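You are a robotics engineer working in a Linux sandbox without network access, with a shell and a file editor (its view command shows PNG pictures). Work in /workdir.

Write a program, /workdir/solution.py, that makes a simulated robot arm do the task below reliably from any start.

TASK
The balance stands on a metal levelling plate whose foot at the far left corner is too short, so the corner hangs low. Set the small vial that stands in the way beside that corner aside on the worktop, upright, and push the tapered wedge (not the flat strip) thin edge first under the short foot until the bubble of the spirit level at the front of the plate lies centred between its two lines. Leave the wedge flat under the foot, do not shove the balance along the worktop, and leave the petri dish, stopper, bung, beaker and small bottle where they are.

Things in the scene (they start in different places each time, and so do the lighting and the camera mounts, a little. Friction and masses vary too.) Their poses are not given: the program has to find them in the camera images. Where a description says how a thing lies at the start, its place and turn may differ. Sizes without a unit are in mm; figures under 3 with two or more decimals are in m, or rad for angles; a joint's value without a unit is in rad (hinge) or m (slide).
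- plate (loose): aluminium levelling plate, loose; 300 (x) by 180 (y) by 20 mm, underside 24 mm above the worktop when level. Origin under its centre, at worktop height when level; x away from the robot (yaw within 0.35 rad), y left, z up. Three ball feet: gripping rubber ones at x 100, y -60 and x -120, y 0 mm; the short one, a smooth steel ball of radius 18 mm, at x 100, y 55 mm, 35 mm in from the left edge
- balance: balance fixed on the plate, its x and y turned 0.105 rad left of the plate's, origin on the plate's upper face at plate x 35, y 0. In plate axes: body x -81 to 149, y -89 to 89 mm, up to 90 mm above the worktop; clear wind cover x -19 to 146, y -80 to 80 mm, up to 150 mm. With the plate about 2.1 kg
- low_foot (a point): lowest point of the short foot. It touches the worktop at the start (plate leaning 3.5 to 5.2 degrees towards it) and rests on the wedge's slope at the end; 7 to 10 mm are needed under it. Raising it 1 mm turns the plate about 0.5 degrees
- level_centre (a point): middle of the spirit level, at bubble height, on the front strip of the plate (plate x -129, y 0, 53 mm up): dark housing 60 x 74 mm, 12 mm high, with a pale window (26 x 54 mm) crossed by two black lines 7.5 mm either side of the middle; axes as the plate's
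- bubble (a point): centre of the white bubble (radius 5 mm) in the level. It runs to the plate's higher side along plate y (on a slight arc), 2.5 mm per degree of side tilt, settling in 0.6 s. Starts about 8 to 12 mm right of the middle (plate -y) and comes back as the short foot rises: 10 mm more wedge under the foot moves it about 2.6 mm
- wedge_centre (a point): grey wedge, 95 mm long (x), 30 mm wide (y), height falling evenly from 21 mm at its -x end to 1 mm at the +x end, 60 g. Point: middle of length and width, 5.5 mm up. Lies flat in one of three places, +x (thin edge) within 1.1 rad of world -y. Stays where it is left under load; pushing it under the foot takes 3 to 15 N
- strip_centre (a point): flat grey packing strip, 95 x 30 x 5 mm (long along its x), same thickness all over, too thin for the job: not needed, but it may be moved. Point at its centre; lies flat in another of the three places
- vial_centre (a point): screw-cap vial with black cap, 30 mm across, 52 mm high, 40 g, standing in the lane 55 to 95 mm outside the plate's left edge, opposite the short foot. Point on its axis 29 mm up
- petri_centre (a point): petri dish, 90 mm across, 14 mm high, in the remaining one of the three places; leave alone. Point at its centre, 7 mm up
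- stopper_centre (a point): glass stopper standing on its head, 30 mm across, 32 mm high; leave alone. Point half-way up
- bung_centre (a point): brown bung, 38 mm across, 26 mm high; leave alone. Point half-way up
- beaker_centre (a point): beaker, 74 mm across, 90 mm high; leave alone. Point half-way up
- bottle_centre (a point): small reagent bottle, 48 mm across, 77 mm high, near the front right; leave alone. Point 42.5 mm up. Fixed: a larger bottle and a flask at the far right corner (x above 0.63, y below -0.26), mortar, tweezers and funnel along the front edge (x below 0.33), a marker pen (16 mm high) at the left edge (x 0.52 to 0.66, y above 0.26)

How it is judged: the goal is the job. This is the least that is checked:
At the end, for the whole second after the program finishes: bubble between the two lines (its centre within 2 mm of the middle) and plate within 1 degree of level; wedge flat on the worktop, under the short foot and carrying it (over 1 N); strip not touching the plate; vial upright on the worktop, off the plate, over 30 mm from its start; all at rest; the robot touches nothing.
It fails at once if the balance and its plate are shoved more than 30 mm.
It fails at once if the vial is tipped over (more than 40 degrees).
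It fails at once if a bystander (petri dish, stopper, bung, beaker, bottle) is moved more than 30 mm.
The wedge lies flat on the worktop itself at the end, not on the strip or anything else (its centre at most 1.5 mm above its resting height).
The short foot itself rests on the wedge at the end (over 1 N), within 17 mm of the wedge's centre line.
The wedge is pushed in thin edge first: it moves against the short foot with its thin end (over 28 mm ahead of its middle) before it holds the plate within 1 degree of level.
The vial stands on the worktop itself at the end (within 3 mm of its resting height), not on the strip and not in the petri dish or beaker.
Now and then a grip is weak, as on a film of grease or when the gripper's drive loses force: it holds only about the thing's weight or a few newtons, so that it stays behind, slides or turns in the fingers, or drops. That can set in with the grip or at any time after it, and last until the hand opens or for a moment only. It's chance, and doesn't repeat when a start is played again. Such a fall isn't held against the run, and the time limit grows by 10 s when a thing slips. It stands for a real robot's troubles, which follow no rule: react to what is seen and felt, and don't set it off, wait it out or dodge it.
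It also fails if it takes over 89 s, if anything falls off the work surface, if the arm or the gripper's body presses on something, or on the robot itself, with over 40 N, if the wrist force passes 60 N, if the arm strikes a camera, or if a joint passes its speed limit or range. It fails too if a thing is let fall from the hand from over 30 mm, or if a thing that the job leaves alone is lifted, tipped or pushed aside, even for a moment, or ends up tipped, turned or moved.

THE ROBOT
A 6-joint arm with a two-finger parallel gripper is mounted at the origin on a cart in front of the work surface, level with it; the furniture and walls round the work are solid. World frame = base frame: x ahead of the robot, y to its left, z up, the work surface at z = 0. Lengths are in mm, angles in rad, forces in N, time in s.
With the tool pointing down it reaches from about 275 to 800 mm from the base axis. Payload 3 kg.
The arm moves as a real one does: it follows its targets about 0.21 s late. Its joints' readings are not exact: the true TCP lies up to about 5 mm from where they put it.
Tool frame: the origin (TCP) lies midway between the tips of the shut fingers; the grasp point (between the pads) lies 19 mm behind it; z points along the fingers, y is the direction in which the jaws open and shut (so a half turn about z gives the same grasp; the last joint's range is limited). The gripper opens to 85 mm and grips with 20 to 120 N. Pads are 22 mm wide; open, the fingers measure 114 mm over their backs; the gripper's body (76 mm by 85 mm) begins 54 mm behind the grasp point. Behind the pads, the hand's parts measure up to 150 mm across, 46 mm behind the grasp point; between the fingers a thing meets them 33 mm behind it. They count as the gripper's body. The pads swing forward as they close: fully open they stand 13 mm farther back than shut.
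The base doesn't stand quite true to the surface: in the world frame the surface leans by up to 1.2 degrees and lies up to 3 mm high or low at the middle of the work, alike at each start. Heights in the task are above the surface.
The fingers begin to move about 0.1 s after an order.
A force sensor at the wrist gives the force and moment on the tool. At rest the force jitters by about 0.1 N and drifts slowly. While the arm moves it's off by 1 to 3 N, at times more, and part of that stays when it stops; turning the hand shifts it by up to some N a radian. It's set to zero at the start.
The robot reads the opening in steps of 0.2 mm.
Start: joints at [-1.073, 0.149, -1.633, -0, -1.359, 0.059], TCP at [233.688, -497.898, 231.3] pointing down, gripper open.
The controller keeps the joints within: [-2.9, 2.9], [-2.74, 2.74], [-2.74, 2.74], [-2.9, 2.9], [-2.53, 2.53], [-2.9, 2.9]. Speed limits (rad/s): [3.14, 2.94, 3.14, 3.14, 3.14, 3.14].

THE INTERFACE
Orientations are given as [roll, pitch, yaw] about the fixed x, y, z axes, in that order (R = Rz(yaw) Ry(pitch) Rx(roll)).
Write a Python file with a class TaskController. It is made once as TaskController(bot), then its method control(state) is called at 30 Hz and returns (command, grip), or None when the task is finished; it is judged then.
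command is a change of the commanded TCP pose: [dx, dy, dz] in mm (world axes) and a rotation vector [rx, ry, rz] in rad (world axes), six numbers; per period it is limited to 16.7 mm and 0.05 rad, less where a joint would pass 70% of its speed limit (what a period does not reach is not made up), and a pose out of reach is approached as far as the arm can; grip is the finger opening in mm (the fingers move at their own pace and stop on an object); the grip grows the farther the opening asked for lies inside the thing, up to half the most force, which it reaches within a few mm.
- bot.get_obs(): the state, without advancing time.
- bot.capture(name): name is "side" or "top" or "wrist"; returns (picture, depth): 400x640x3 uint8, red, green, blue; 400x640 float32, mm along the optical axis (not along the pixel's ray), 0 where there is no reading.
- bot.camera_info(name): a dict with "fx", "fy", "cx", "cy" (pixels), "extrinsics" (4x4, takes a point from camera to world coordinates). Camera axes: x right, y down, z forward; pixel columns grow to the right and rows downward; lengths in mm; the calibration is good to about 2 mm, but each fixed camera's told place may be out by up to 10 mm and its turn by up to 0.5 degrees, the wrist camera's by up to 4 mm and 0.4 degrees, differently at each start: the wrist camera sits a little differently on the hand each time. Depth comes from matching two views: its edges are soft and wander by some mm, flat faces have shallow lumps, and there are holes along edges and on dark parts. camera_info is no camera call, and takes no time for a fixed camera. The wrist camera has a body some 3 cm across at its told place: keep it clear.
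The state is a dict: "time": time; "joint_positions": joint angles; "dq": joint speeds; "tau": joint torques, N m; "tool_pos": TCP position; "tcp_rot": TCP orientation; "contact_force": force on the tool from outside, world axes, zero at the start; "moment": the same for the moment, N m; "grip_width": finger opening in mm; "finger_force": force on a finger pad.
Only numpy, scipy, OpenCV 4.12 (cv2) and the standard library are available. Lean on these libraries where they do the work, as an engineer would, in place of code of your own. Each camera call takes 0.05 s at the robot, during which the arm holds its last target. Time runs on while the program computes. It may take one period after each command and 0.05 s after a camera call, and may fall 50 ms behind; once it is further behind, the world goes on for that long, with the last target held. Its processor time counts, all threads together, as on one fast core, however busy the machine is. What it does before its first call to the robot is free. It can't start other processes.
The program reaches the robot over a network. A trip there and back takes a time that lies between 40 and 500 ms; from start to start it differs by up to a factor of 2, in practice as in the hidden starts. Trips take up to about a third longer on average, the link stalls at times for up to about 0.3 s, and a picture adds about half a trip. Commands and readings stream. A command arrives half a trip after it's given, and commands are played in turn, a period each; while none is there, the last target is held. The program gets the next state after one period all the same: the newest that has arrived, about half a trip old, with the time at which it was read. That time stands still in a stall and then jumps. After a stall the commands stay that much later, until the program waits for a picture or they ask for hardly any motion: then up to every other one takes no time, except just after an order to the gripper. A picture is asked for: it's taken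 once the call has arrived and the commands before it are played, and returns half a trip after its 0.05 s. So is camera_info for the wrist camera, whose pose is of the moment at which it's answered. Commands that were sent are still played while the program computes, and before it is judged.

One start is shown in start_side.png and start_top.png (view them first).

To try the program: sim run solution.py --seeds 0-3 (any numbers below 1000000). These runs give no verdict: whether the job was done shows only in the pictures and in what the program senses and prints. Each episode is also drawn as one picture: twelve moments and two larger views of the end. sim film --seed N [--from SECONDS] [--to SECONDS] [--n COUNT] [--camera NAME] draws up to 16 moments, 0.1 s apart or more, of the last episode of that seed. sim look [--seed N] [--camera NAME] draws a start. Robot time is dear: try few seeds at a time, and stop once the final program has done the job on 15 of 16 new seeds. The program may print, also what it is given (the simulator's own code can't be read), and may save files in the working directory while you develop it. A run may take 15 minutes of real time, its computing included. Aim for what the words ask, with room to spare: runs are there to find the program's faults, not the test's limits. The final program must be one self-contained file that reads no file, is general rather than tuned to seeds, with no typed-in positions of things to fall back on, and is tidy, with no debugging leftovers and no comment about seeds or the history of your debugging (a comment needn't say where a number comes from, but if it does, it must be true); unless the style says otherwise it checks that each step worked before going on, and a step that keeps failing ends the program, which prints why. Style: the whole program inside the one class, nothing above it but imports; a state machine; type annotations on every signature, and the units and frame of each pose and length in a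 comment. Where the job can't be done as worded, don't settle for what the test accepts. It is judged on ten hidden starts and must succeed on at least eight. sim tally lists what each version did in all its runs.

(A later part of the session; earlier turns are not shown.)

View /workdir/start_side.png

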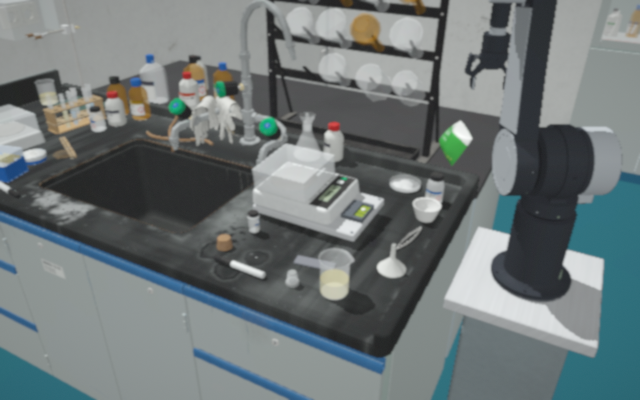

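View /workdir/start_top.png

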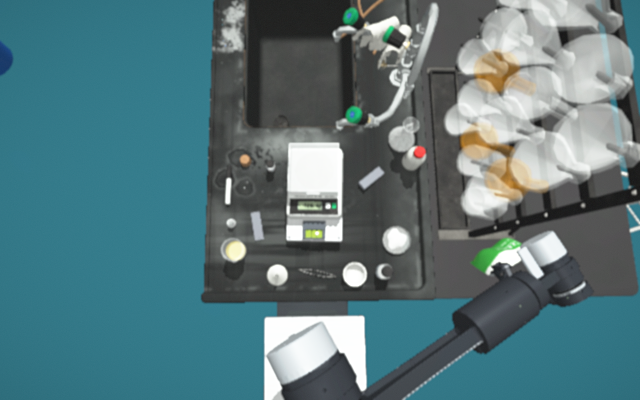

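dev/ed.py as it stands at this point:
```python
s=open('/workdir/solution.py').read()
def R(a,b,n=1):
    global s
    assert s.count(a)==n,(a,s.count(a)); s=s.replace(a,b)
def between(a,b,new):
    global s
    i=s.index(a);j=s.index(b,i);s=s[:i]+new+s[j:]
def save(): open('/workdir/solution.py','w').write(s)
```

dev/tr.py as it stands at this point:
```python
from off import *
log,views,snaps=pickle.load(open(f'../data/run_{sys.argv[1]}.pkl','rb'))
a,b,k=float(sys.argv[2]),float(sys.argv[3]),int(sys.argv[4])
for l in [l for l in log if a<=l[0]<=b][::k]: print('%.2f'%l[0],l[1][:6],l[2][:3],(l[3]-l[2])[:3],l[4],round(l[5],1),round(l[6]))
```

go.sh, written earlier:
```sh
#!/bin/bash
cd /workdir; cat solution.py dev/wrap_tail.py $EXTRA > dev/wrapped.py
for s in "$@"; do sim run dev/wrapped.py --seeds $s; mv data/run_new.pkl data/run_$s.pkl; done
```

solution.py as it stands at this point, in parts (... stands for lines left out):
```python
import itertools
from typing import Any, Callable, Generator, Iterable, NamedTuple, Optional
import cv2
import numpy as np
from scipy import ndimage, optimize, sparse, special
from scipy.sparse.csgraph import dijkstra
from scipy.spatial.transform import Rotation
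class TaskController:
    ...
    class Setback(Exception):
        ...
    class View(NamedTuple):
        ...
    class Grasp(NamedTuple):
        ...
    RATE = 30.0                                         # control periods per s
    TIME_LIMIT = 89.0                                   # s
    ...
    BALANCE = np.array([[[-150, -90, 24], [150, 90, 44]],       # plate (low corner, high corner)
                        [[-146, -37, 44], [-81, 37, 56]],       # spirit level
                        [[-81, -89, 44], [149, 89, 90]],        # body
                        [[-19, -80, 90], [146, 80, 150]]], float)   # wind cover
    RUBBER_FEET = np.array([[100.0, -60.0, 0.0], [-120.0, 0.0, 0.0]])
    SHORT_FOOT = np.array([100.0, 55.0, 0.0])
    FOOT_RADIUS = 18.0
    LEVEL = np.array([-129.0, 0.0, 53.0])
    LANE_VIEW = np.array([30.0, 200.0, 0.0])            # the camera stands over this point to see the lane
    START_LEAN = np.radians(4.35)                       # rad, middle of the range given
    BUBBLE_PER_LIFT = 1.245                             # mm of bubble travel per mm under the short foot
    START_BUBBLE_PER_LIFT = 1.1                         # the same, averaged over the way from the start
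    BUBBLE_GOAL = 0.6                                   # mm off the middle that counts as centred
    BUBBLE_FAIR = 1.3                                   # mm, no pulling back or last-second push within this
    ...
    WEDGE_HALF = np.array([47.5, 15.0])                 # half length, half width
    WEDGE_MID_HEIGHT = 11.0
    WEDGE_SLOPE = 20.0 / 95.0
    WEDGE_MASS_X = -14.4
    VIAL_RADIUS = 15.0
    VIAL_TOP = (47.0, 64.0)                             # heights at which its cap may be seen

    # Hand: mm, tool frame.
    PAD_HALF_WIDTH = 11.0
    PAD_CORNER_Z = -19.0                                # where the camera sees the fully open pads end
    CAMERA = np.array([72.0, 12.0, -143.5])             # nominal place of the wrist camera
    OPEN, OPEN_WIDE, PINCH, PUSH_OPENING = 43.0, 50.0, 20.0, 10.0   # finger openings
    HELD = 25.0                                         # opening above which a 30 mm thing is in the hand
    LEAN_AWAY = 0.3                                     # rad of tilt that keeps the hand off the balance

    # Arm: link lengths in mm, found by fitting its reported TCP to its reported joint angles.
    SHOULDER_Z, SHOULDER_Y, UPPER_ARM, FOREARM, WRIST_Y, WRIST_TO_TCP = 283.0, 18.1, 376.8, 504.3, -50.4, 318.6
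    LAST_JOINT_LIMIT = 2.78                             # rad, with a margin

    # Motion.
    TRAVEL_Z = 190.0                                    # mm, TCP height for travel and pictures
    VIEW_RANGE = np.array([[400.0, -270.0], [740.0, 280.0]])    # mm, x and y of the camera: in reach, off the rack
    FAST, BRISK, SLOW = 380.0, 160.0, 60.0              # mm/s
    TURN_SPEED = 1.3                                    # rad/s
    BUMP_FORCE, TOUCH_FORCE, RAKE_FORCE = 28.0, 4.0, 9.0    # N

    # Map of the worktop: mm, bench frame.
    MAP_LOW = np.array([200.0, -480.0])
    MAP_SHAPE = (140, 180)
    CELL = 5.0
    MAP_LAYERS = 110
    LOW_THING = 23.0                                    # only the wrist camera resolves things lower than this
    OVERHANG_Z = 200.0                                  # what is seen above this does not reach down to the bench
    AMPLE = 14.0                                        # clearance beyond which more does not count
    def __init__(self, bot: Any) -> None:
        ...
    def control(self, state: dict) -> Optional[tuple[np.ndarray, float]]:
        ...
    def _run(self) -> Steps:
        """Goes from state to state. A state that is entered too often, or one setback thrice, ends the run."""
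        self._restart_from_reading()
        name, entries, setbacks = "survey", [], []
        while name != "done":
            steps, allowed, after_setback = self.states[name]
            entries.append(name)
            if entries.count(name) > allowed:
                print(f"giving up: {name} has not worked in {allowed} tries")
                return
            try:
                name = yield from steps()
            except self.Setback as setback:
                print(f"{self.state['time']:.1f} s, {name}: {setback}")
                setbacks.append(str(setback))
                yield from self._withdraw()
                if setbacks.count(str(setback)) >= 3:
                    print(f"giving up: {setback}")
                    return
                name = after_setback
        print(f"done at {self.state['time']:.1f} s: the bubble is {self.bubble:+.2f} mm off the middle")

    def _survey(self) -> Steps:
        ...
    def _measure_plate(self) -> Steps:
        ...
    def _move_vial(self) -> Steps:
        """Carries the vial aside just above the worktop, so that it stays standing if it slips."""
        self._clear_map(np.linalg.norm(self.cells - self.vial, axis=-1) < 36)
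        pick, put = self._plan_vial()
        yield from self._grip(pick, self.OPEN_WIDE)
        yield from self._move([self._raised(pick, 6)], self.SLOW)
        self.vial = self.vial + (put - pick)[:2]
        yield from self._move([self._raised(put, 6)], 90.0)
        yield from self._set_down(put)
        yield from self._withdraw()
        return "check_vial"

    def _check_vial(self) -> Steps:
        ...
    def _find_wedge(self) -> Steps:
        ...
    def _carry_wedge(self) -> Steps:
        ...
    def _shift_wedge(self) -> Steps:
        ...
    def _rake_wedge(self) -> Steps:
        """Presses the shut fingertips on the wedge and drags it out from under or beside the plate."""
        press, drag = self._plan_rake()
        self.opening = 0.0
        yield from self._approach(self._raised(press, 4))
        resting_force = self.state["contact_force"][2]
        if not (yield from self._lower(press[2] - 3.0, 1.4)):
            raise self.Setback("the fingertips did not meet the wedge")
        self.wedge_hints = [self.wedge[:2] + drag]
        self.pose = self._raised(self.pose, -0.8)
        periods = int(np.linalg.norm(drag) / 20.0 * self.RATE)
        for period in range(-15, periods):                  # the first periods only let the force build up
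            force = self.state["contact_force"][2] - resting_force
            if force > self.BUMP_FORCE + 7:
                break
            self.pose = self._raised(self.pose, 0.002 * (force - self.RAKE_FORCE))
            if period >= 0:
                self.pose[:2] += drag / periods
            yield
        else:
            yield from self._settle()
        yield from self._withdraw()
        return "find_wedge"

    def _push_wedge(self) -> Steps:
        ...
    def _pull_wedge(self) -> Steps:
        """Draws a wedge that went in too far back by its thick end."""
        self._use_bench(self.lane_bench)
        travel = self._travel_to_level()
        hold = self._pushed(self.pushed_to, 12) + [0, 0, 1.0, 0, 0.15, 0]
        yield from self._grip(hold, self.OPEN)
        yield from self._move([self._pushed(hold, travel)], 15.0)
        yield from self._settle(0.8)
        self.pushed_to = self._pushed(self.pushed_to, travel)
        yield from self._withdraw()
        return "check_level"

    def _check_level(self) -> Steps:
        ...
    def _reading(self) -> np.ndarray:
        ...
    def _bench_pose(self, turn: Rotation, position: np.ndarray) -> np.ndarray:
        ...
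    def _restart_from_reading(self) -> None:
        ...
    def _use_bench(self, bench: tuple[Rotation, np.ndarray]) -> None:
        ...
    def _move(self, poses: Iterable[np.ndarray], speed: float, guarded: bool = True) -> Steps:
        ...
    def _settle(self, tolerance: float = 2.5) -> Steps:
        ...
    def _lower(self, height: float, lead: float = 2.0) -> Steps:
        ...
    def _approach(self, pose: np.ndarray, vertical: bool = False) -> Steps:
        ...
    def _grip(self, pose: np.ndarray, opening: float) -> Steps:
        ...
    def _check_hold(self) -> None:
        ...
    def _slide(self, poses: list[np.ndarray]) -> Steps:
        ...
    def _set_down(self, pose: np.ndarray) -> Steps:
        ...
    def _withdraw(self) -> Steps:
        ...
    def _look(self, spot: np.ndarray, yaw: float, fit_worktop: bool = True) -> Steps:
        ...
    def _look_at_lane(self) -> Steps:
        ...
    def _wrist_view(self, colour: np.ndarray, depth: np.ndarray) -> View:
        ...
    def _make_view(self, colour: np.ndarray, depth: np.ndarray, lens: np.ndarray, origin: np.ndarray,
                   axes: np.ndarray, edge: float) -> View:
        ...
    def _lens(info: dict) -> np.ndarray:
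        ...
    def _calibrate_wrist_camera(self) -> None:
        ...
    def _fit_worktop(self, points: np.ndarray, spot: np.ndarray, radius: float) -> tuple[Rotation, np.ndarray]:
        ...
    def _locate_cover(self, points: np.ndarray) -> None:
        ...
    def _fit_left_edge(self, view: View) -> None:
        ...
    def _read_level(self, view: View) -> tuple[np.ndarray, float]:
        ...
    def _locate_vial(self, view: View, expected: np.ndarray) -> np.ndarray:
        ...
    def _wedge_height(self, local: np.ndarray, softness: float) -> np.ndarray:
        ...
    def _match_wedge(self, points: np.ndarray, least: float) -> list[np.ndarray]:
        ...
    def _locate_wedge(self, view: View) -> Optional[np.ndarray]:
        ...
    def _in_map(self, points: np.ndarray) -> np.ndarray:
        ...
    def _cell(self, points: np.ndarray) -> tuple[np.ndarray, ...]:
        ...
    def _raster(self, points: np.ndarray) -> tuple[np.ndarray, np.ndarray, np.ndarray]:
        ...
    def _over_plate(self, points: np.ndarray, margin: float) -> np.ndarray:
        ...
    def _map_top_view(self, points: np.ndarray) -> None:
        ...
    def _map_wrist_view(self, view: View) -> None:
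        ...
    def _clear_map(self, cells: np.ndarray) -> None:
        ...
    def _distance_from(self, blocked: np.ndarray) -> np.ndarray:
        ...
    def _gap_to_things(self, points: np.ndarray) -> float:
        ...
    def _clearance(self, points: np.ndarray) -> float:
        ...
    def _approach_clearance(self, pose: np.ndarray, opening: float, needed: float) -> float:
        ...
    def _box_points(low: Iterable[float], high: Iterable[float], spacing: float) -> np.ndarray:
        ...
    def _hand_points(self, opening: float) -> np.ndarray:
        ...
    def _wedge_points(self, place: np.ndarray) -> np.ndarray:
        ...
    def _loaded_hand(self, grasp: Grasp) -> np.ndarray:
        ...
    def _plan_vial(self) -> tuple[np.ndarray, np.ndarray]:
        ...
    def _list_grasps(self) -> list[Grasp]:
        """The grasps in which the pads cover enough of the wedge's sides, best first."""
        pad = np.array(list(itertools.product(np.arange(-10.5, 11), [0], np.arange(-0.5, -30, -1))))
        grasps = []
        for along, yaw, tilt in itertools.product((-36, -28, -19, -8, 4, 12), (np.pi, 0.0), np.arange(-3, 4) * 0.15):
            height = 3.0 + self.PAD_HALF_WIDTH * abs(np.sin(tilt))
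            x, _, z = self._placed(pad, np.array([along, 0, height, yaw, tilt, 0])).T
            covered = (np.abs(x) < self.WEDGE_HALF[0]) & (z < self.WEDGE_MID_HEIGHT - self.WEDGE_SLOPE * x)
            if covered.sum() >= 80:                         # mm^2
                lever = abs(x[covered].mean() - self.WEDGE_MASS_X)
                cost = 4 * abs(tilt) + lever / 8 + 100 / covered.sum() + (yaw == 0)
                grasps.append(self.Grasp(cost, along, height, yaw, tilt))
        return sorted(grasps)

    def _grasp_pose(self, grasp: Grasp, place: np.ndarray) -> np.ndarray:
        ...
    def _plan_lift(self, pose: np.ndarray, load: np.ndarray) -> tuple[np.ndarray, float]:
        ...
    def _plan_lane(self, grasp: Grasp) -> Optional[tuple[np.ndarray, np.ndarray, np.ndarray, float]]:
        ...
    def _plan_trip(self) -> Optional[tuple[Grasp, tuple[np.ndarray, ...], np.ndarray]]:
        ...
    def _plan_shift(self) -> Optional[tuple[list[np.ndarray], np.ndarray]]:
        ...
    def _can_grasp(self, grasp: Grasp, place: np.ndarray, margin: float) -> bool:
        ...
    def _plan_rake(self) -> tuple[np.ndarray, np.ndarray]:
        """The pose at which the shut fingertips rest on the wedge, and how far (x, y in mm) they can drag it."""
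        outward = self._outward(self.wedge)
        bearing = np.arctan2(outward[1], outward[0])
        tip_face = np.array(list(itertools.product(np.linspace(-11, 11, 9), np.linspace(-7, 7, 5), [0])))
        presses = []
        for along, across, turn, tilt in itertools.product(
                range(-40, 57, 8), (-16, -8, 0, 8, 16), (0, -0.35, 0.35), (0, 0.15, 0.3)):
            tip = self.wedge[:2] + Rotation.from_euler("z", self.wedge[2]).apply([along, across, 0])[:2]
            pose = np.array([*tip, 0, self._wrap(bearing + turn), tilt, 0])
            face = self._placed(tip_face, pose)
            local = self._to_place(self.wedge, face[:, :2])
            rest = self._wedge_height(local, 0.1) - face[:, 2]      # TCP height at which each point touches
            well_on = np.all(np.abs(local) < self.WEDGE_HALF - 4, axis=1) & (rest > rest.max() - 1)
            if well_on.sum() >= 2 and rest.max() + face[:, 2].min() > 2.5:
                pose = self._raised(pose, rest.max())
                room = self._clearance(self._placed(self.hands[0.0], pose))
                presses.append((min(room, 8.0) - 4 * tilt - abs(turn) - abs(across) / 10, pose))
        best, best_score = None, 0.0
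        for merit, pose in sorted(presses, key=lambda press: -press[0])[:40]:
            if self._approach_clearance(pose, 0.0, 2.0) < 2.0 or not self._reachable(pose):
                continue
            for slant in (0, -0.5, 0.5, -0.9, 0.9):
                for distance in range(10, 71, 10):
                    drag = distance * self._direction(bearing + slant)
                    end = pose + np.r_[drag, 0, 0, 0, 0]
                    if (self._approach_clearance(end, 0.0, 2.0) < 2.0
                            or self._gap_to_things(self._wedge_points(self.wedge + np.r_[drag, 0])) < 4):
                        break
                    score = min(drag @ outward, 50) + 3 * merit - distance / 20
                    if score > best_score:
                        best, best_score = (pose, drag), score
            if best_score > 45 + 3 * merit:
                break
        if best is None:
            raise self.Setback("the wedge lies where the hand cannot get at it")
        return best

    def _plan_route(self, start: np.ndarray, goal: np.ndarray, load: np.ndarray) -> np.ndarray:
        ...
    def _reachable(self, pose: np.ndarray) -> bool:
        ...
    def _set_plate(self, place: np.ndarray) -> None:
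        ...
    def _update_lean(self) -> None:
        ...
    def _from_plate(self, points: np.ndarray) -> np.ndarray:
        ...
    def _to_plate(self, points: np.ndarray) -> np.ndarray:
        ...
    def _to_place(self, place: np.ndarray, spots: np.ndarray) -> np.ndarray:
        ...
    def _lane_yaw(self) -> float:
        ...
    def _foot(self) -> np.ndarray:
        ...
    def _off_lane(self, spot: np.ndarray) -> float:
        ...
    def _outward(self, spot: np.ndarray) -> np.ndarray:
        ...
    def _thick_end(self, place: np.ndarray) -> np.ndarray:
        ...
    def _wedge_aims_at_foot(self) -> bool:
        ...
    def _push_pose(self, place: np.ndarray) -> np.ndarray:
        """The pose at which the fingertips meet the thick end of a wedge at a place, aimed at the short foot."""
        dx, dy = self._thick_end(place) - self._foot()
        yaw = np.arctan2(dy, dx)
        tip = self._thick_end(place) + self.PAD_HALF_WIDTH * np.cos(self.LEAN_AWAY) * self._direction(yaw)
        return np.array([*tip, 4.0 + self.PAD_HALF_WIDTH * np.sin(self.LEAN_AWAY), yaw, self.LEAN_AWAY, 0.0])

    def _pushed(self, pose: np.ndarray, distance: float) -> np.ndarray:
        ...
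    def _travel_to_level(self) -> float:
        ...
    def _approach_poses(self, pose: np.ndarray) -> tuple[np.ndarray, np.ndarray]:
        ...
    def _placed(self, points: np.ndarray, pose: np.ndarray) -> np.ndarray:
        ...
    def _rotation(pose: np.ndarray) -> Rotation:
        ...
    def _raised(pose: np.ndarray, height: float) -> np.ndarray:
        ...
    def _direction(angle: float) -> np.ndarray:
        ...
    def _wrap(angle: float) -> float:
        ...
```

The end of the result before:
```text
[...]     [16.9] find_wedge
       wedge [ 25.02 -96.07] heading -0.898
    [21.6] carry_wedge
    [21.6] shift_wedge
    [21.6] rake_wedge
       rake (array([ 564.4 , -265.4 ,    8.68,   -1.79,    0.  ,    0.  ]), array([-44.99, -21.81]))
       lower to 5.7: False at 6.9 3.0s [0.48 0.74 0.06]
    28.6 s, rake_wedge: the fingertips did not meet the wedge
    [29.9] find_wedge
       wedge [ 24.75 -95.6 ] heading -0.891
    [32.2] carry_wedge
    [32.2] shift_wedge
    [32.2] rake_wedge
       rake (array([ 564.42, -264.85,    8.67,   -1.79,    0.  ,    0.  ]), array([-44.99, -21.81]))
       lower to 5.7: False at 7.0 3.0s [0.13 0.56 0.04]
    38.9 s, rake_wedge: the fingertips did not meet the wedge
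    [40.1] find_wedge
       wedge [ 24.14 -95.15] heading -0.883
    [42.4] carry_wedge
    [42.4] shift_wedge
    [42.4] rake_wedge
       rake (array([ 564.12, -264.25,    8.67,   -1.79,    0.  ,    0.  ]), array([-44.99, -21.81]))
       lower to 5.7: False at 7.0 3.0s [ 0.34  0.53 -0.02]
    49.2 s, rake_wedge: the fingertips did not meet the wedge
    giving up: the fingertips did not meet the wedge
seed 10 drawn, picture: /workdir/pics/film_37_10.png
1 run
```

```bash
cd /workdir/dev; python3 - <<'E'
from ed import *
R("self._approach(self._raised(press, 4))","self._approach(self._raised(press, 1))")
R("self._lower(press[2] - 3.0, 1.4)","self._lower(max(press[2] - 7.0, 0.0), 1.5)")
R("holds = (grasp for grasp in self.grasps if self._can_grasp(grasp, self.wedge, 5.0))\n","holds = [grasp for grasp in self.grasps if self._can_grasp(grasp, self.wedge, 5.0)]\n        if not holds:\n            return None\n")
R("itertools.islice(holds, 3)","holds[:3]")
save()
E
./go.sh 10; python3 tr.py 10 25 34 5
```

```text
seed 10: ran (53.97 s, 4.04 s of it while the program computed)
  peaks (forces smoothed over 0.04 s; joint_speed as a share of its limit): {'wrist_N': 36.78, 'joint_speed': 0.41}
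  printed:
    [0.0] survey
       mount [  74.42   14.81 -145.78] plate [ 559.71 -137.09   -0.22] hints [array([447.5, 312.5])]
    [0.0] measure_plate
       plate [ 557.58 -141.18   -0.22] [-2.12 -4.09  0.  ] bubble -8.90 vial [103.97 171.78]
    [5.9] move_vial
       grip [694.76  -1.93  17.     1.28   0.3    0.  ]
       lower to 17.0: False at 18.7 0.8s [ 1.91 -1.58  0.45]
       width 28.2 38.1
       lower to 17.3: False at 19.0 2.4s [ 1.98 -1.28 -0.  ]
    [15.3] check_vial
       vial [ 14.81 177.85]
    [16.5] find_wedge
       wedge [ 25.08 -95.87] heading -0.903
    [21.2] carry_wedge
    [21.2] shift_wedge
    [21.2] rake_wedge
       rake (array([ 564.37, -265.31,    8.68,   -1.79,    0.  ,    0.  ]), array([-45. , -21.8]))
       lower to 1.7: True at 6.0 2.0s [-0.63  1.46  4.33]
    [29.2] find_wedge
       wedge [ 22.14 -95.68] heading -0.949
    [31.5] carry_wedge
    [31.5] shift_wedge
    [31.5] rake_wedge
       rake (array([ 570.87, -268.83,    7.  ,   -1.79,    0.  ,    0.  ]), array([-19.77, -22.56]))
       lower to 0.0: True at 4.8 1.9s [-0.5   1.18  4.69]
    [39.6] find_wedge
       wedge [ 19.61 -97.99] heading -1.036
    [41.9] carry_wedge
    [41.9] shift_wedge
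    [41.9] rake_wedge
       rake (array([ 562.82, -263.91,    8.69,   -1.79,    0.  ,    0.  ]), array([-45. , -21.8]))
       lower to 1.7: True at 6.4 1.9s [-0.39  1.45  4.24]
    [49.6] find_wedge
       wedge [ 16.54 -98.21] heading -1.095
    [51.9] carry_wedge
    [51.9] shift_wedge
    giving up: rake_wedge has not worked in 3 tries
seed 10 drawn, picture: /workdir/pics/film_38_10.png
1 run
25.01 rake_w [ 564.37 -265.31    9.51] [-0.15 -0.84  1.5 ] [0.17 0.67 0.07] 0.0 0
25.17 rake_w [ 564.37 -265.31    9.16] [ 0.18 -0.4   1.5 ] [ 0.19  1.   -0.08] 0.0 0
25.34 rake_w [ 564.37 -265.31    8.71] [ 0.17 -0.29  1.5 ] [ 0.42  0.57 -0.21] 0.0 0
25.50 rake_w [ 564.37 -265.31    8.28] [ 0.11 -0.27  1.5 ] [0.43 0.46 0.29] 0.0 0
25.68 rake_w [ 564.37 -265.31    7.81] [ 0.09 -0.28  1.5 ] [ 0.27  0.75 -0.04] 0.0 0
25.84 rake_w [ 564.37 -265.31    7.35] [ 0.08 -0.28  1.5 ] [0.48 0.82 0.09] 0.0 0
26.01 rake_w [ 564.37 -265.31    6.88] [ 0.11 -0.18  1.5 ] [0.5  0.68 0.07] 0.0 0
26.17 rake_w [ 564.37 -265.31    6.4 ] [0.19 0.06 1.5 ] [0.43 0.57 0.11] 0.0 0
26.27 rake_w [ 564.37 -265.31    6.11] [0.18 0.05 1.5 ] [ 0.22  0.59 -0.04] 0.0 0
26.51 rake_w [ 564.37 -265.31    5.45] [0.16 0.04 1.5 ] [0.4  0.7  0.04] 0.0 0
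26.68 rake_w [ 564.37 -265.31    5.18] [0.18 0.03 1.5 ] [0.62 0.64 0.16] 0.0 0
26.84 rake_w [ 564.37 -265.31    4.69] [0.19 0.02 1.5 ] [-0.07  1.05  2.02] 0.0 1
27.00 rake_w [ 564.37 -265.31    5.53] [0.22 0.01 0.46] [-0.6   1.68  5.2 ] 0.0 2
27.18 rake_w [ 564.37 -265.31    5.51] [0.21 0.01 0.36] [-1.1   2.08  8.04] 0.0 4
27.34 rake_w [ 564.37 -265.31    5.5 ] [0.22 0.01 0.37] [-1.08  2.05  8.13] 0.0 4
27.51 rake_w [ 563.17 -265.89    5.49] [1.42 0.59 0.38] [-0.93  1.99  8.12] 0.0 4
27.68 rake_w [ 560.17 -267.35    5.48] [4.42 2.04 0.39] [-1.03  2.12  8.09] 0.0 4
27.84 rake_w [ 557.17 -268.8     5.52] [ 7.23  3.57 -0.04] [ 1.09  1.8  21.92] -0.0 11
28.01 rake_w [ 555.97 -269.38    9.16] [ 8.3   4.2  -3.88] [ 4.61  1.2  31.25] -0.0 15
28.18 rake_w [ 555.97 -269.38   26.93] [  7.3    4.49 -21.55] [ 4.76 -3.66 26.21] -0.0 13
28.34 rake_w [ 555.97 -269.38   46.01] [  4.32   5.14 -39.23] [ 0.48  0.08 -1.29] -0.0 0
28.51 rake_w [ 555.97 -269.38   51.75] [ -0.92   5.   -29.92] [ 1.55  0.91 -0.11] 0.0 0
28.68 rake_w [ 555.97 -269.38   74.78] [ -1.87   2.68 -34.4 ] [ 0.08  1.02 -0.4 ] 0.0 0
28.84 rake_w [ 555.97 -269.38  126.6 ] [ -0.76   1.   -74.  ] [ 0.75  0.08 -0.34] 0.0 0
29.01 rake_w [ 555.97 -269.38  172.69] [ -0.77   0.8  -94.45] [ 1.16  0.4  -1.84] 0.0 0
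29.18 rake_w [ 555.97 -269.38  189.99] [  0.3    0.16 -64.73] [0.53 0.92 0.11] 0.0 0
29.34 find_w [ 553.76 -268.62  190.  ] [  3.34  -0.97 -22.61] [-0.62  1.54  0.47] 0.0 0
29.51 find_w [ 546.05 -265.95  190.  ] [10.46 -3.36 -4.64] [0.92 1.23 0.77] 8.4 0
29.68 find_w [ 534.14 -261.83  190.  ] [21.   -7.67  1.19] [ 0.02  0.92 -0.47] 33.3 0
29.84 find_w [ 522.01 -257.64  190.  ] [25.85 -9.36  3.68] [-0.36  0.94  0.42] 43.0 0
30.01 find_w [ 509.88 -253.44  190.  ] [25.34 -9.05  3.73] [-0.73  0.05  1.8 ] 43.0 0
30.18 find_w [ 497.76 -249.25  190.  ] [25.81 -9.29  3.93] [ 0.62  0.05 -0.98] 43.0 0
30.34 find_w [ 485.63 -245.05  190.  ] [25.86 -9.37  4.  ] [ 0.88 -1.33 -1.46] 43.0 0
30.51 find_w [ 474.66 -241.26  190.  ] [24.71 -9.04  4.04] [ 0.32  0.02 -1.01] 43.0 0
30.67 find_w [ 468.87 -239.26  190.  ] [19.01 -7.15  4.09] [ 1.72  0.75 -0.11] 43.0 0
30.84 find_w [ 468.04 -238.97  190.  ] [ 9.03 -3.75  4.3 ] [ 0.16 -1.68  0.42] 43.0 0
31.01 find_w [ 468.04 -238.97  190.  ] [ 3.28 -1.8   4.5 ] [-0.23 -0.97  0.01] 43.0 0
31.17 find_w [ 468.04 -238.97  190.  ] [ 1.62 -1.26  3.48] [ 0.55 -0.7  -0.49] 43.0 0
32.15 rake_w [ 469.   -239.37  190.57] [-0.83 -0.38  0.64] [ 0.29 -1.41 -0.13] 43.0 0
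32.33 rake_w [ 475.43 -241.24  190.53] [-7.26  1.48  0.67] [ 0.3  -1.23 -0.18] 42.5 0
32.49 rake_w [ 488.04 -244.88  190.46] [-19.88   5.13   0.74] [-0.02 -0.72 -0.06] 18.5 0
32.65 rake_w [ 502.2  -248.98  190.38] [-29.1    7.     1.77] [-0.48 -0.5   0.14] 0.0 0
32.83 rake_w [ 516.36 -253.07  190.3 ] [-30.89   5.51   2.16] [ 0.67 -0.66 -1.09] 0.0 0
32.99 rake_w [ 530.52 -257.16  190.22] [-35.54   5.29   1.76] [-0.51 -1.75 -0.56] 0.0 0
33.16 rake_w [ 544.68 -261.26  190.15] [-39.66   5.29   2.34] [-2.13 -0.37  0.67] 0.0 0
33.33 rake_w [ 558.64 -265.3   189.2 ] [-40.14   5.37   3.34] [-0.12  2.18  0.04] 0.0 0
33.48 rake_w [ 567.97 -268.    167.56] [-36.17   4.18  24.98] [0.89 1.05 0.95] 0.0 0
33.66 rake_w [ 570.87 -268.83  117.16] [-24.22   0.66  75.13] [-1.09  0.61  1.71] 0.0 0
33.82 rake_w [ 570.87 -268.83   70.72] [-14.52  -1.93 113.09] [ 0.69 -0.23  0.31] 0.0 0
33.99 rake_w [ 570.87 -268.83   53.08] [ -2.88  -5.96 100.95] [0.36 1.41 2.27] 0.0 0
```

```bash
cd /workdir/dev; python3 - <<'E'
from ed import *
between("        self.pose = self._raised(self.pose, -0.8)","        yield from self._withdraw()",'''        self.pose = self._raised(self.pose, -0.5)
        length, covered, speed = np.linalg.norm(drag), 0.0, 0.0     # mm, mm, mm/s
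        for _ in range(int(7.0 * self.RATE)):
            force = self.state["contact_force"][2] - resting_force
            if covered >= length or force > 42:
                break
            speed = np.clip(speed + (0.4 if force > 2 else -1.0), 0, 15)
            covered += speed / self.RATE
            rise = np.clip(0.003 * (force - self.RAKE_FORCE), -0.03, 0.06)
            self.pose = self.pose + np.r_[drag / length * speed / self.RATE, rise, 0, 0, 0]
            yield
''')
R("28.0, 4.0, 9.0 ","28.0, 4.0, 7.0 ")
R("    PAD_HALF_WIDTH = 11.0\n","    PAD_HALF_WIDTH, PAD_ROUNDING = 11.0, 7.0            # the corners at the tips are rounded\n")
R("        tip_face = np.array(list(itertools.product(np.linspace(-11, 11, 9), np.linspace(-7, 7, 5), [0])))\n",
  "        flat = self.PAD_HALF_WIDTH - self.PAD_ROUNDING + 1\n        tip_face = np.array(list(itertools.product(np.linspace(-flat, flat, 5), np.linspace(-7, 7, 5), [0])))\n")
R("height = 3.0 + self.PAD_HALF_WIDTH * abs(np.sin(tilt))","height = 3.0 + self._pad_reach(abs(tilt))")
R("""self.PAD_HALF_WIDTH * np.cos(self.LEAN_AWAY) * self._direction(yaw)
        return np.array([*tip, 4.0 + self.PAD_HALF_WIDTH * np.sin(self.LEAN_AWAY), yaw, self.LEAN_AWAY, 0.0])
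""","""self._pad_reach(np.pi / 2 - self.LEAN_AWAY) * self._direction(yaw)
        return np.array([*tip, 4.5 + self._pad_reach(self.LEAN_AWAY), yaw, self.LEAN_AWAY, 0.0])

    def _pad_reach(self, angle: float) -> float:
        \"\"\"How far (mm) the pads reach past the TCP in a direction turned by an angle from tool z to tool x.\"\"\"
        flat = self.PAD_HALF_WIDTH - self.PAD_ROUNDING
        return flat * np.sin(angle) + self.PAD_ROUNDING * (1 - np.cos(angle))
""")
R("self._approach(self._raised(press, 1))","self._approach(self._raised(press, 2))")
R("max(press[2] - 7.0, 0.0)","max(press[2] - 5.0, 0.0)")
R("[0, 0, 1.0, 0, 0.15, 0]","[0, 0, 0, 0, 0.15, 0]")
save()
E
./go.sh 10; python3 tr.py 10 26 33 5
```

```text
seed 10: ran (76.03 s, 2.67 s of it while the program computed)
  peaks (forces smoothed over 0.04 s; joint_speed as a share of its limit): {'wrist_N': 31.32, 'joint_speed': 0.44}
  printed:
    [0.0] survey
       mount [  74.42   14.81 -145.78] plate [ 559.71 -137.09   -0.22] hints [array([447.5, 312.5])]
    [0.0] measure_plate
       plate [ 557.58 -141.1    -0.22] [-2.13 -4.01  0.01] bubble -8.89 vial [104.69 171.66]
    [5.5] move_vial
       grip [693.01  -0.71  17.     0.83   0.3    0.  ]
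       lower to 17.0: False at 18.8 0.7s [ 1.23 -1.76  0.66]
       width 27.9 59.2
       lower to 17.3: False at 18.9 2.4s [ 1.24 -1.92 -0.07]
    [15.0] check_vial
       vial [ 14.32 223.64]
    [16.6] find_wedge
       wedge [ 25.09 -95.87] heading -0.905
    [21.2] carry_wedge
    [21.2] shift_wedge
    [21.2] rake_wedge
       rake (array([ 564.41, -265.23,    7.69,   -1.79,    0.  ,    0.  ]), array([-44.98, -21.83]))
       lower to 2.7: True at 6.1 2.0s [-0.46  1.5   4.32]
    [32.2] find_wedge
       wedge [  -0.72 -114.54] heading -1.466
    [34.6] carry_wedge
       route z [107. 107.  70.  72.  60.  57.  30.  25.  20.  23.  17.  17.  19.  33.  33.]
       grip [ 530.64 -264.67    3.     -1.68    0.      0.  ]
       lower to 3.0: False at 4.8 0.7s [ 0.27  0.57 -0.22]
       width 27.4 58.4
       lower to 3.3: False at 5.1 1.6s [ 0.59  0.58 -0.45]
       lower to 3.6: False at 4.0 0.1s [ 0.51  3.4  14.09]
    [52.9] find_wedge
       wedge [ 98.75 208.77] heading -1.562
    [56.4] push_wedge
       pushed to [ 99.38 129.03] Fmax 8.4
    [65.5] check_level
       bubble -0.66
    [67.4] push_wedge
       pushed to [ 99.39 127.06] Fmax 8.4
    [72.6] check_level
       bubble -0.14
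    done at 74.5 s: the bubble is -0.14 mm off the middle
seed 10 drawn, picture: /workdir/pics/film_39_10.png
1 run
26.00 rake_w [ 564.41 -265.23    6.8 ] [ 0.08 -0.26  1.5 ] [0.4  0.6  0.14] 0.0 0
26.16 rake_w [ 564.41 -265.23    6.31] [0.18 0.06 1.5 ] [0.47 0.6  0.02] 0.0 0
26.27 rake_w [ 564.41 -265.23    6.  ] [0.18 0.05 1.5 ] [ 0.21  0.6  -0.02] 0.0 0
26.50 rake_w [ 564.41 -265.23    5.37] [0.17 0.05 1.5 ] [0.33 0.64 0.01] 0.0 0
26.67 rake_w [ 564.41 -265.23    5.11] [0.18 0.04 1.5 ] [0.75 0.62 0.01] 0.0 0
26.83 rake_w [ 564.41 -265.23    4.66] [0.2  0.03 1.5 ] [-0.1   1.07  2.91] 0.0 1
27.00 rake_w [ 564.34 -265.27    5.84] [0.32 0.02 0.13] [-0.85  1.58  5.87] 0.0 3
27.17 rake_w [ 563.98 -265.44    5.85] [0.67 0.2  0.03] [-1.16  1.94  7.91] 0.0 4
27.33 rake_w [ 563.32 -265.76    5.87] [1.32 0.52 0.01] [-1.01  1.67  7.82] 0.0 4
27.50 rake_w [ 562.36 -266.23    5.88] [2.29 0.99 0.  ] [-1.22  1.67  7.78] 0.0 4
27.67 rake_w [ 561.1  -266.84    5.95] [ 3.34  1.69 -0.25] [ 1.51  0.7  13.34] -0.0 7
27.83 rake_w [ 559.54 -267.6     6.13] [ 4.87  2.44 -0.67] [ 2.19  1.24 22.88] -0.0 11
28.00 rake_w [ 557.69 -268.5     6.42] [ 6.69  3.37 -1.14] [ 3.19  1.39 31.41] -0.0 15
28.17 rake_w [ 555.53 -269.54    6.72] [ 8.61  4.47 -1.33] [ 6.33 -1.16 26.09] -0.0 13
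28.33 rake_w [ 553.28 -270.64    7.  ] [ 9.39  6.11 -1.59] [ 4.77 -3.96 24.82] -0.0 13
28.50 rake_w [ 551.03 -271.73    7.25] [ 9.62  7.06 -1.84] [ 6.4   1.01 23.7 ] -0.0 12
28.67 rake_w [ 548.79 -272.82    7.5 ] [ 9.39  7.47 -2.11] [ 5.08  2.55 22.59] -0.0 11
28.82 rake_w [ 546.54 -273.91    7.72] [ 9.24  7.72 -2.36] [ 5.06  2.36 21.71] -0.0 10
29.00 rake_w [ 544.29 -275.      7.92] [ 8.81  7.78 -2.61] [ 4.76  2.32 19.79] -0.0 10
29.17 rake_w [ 542.04 -276.09    8.1 ] [ 8.53  7.87 -2.83] [ 4.68  1.64 18.11] -0.0 9
29.33 rake_w [ 539.79 -277.19    8.26] [ 8.26  7.96 -3.05] [ 3.74  2.02 17.05] -0.0 8
29.50 rake_w [ 537.54 -278.28    8.41] [ 8.02  8.05 -3.24] [ 4.19  2.56 16.22] -0.0 8
29.67 rake_w [ 535.29 -279.37    8.54] [ 7.8   8.12 -3.42] [ 2.74  3.02 15.29] -0.0 7
29.83 rake_w [ 533.04 -280.46    8.66] [ 7.6   8.17 -3.59] [ 3.48  1.64 13.95] -0.0 7
30.00 rake_w [ 530.79 -281.55    8.76] [ 7.41  8.23 -3.74] [ 2.71  2.42 13.95] -0.0 6
30.17 rake_w [ 528.54 -282.64    8.85] [ 7.25  8.26 -3.88] [ 2.87  2.5  12.46] -0.0 6
30.33 rake_w [ 526.29 -283.74    8.92] [ 7.09  8.28 -3.99] [ 2.81  2.04 11.08] -0.0 5
30.50 rake_w [ 524.05 -284.83    8.98] [ 6.96  8.3  -4.1 ] [ 2.37  2.34 10.96] -0.0 5
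30.66 rake_w [ 521.8  -285.92    9.03] [ 6.97  8.38 -4.19] [ 2.24  2.72 10.2 ] -0.0 5
30.83 rake_w [ 519.55 -287.01    9.08] [ 6.74  8.34 -4.28] [2.44 2.03 9.75] -0.0 5
31.00 rake_w [ 519.1  -287.23   15.01] [  4.86   7.48 -10.26] [1.77 2.3  9.04] -0.0 4
31.16 rake_w [ 519.1  -287.23   35.42] [  2.71   6.57 -30.55] [1.07 1.44 2.61] -0.0 1
31.33 rake_w [ 519.1  -287.23   51.53] [  1.37   4.19 -38.9 ] [0.76 0.85 0.45] 0.0 0
31.50 rake_w [ 519.1  -287.23   57.54] [ -2.53   3.23 -26.24] [-0.91  0.33 -0.34] 0.0 0
31.67 rake_w [ 519.1  -287.23   86.33] [ -0.53   1.08 -38.12] [1.   1.75 0.68] 0.0 0
31.82 rake_w [ 519.1  -287.23  140.98] [ -0.76   0.52 -82.05] [ 0.23  0.51 -0.84] 0.0 0
32.00 rake_w [ 519.1  -287.23  179.73] [ -0.66   0.23 -89.67] [ 1.18  0.74 -0.75] 0.0 0
32.16 find_w [ 518.97 -287.11  190.  ] [  0.77  -0.51 -58.92] [0.56 1.1  0.63] 0.0 0
32.33 find_w [ 516.41 -284.69  190.  ] [  3.37  -2.95 -21.25] [ 1.28 -0.33 -0.2 ] 0.0 0
32.50 find_w [ 510.66 -279.24  190.  ] [ 8.78 -8.21 -4.22] [0.54 0.9  0.46] 12.1 0
32.67 find_w [ 503.63 -272.58  190.  ] [ 14.74 -14.26   1.05] [ 0.31  1.19 -0.38] 37.0 0
32.83 find_w [ 496.6  -265.92  190.  ] [ 17.27 -18.63   4.11] [ 1.19 -0.21 -1.26] 43.0 0
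33.00 find_w [ 489.57 -259.27  190.  ] [ 16.5  -21.38   4.27] [-0.24 -0.87 -0.94] 43.0 0
```

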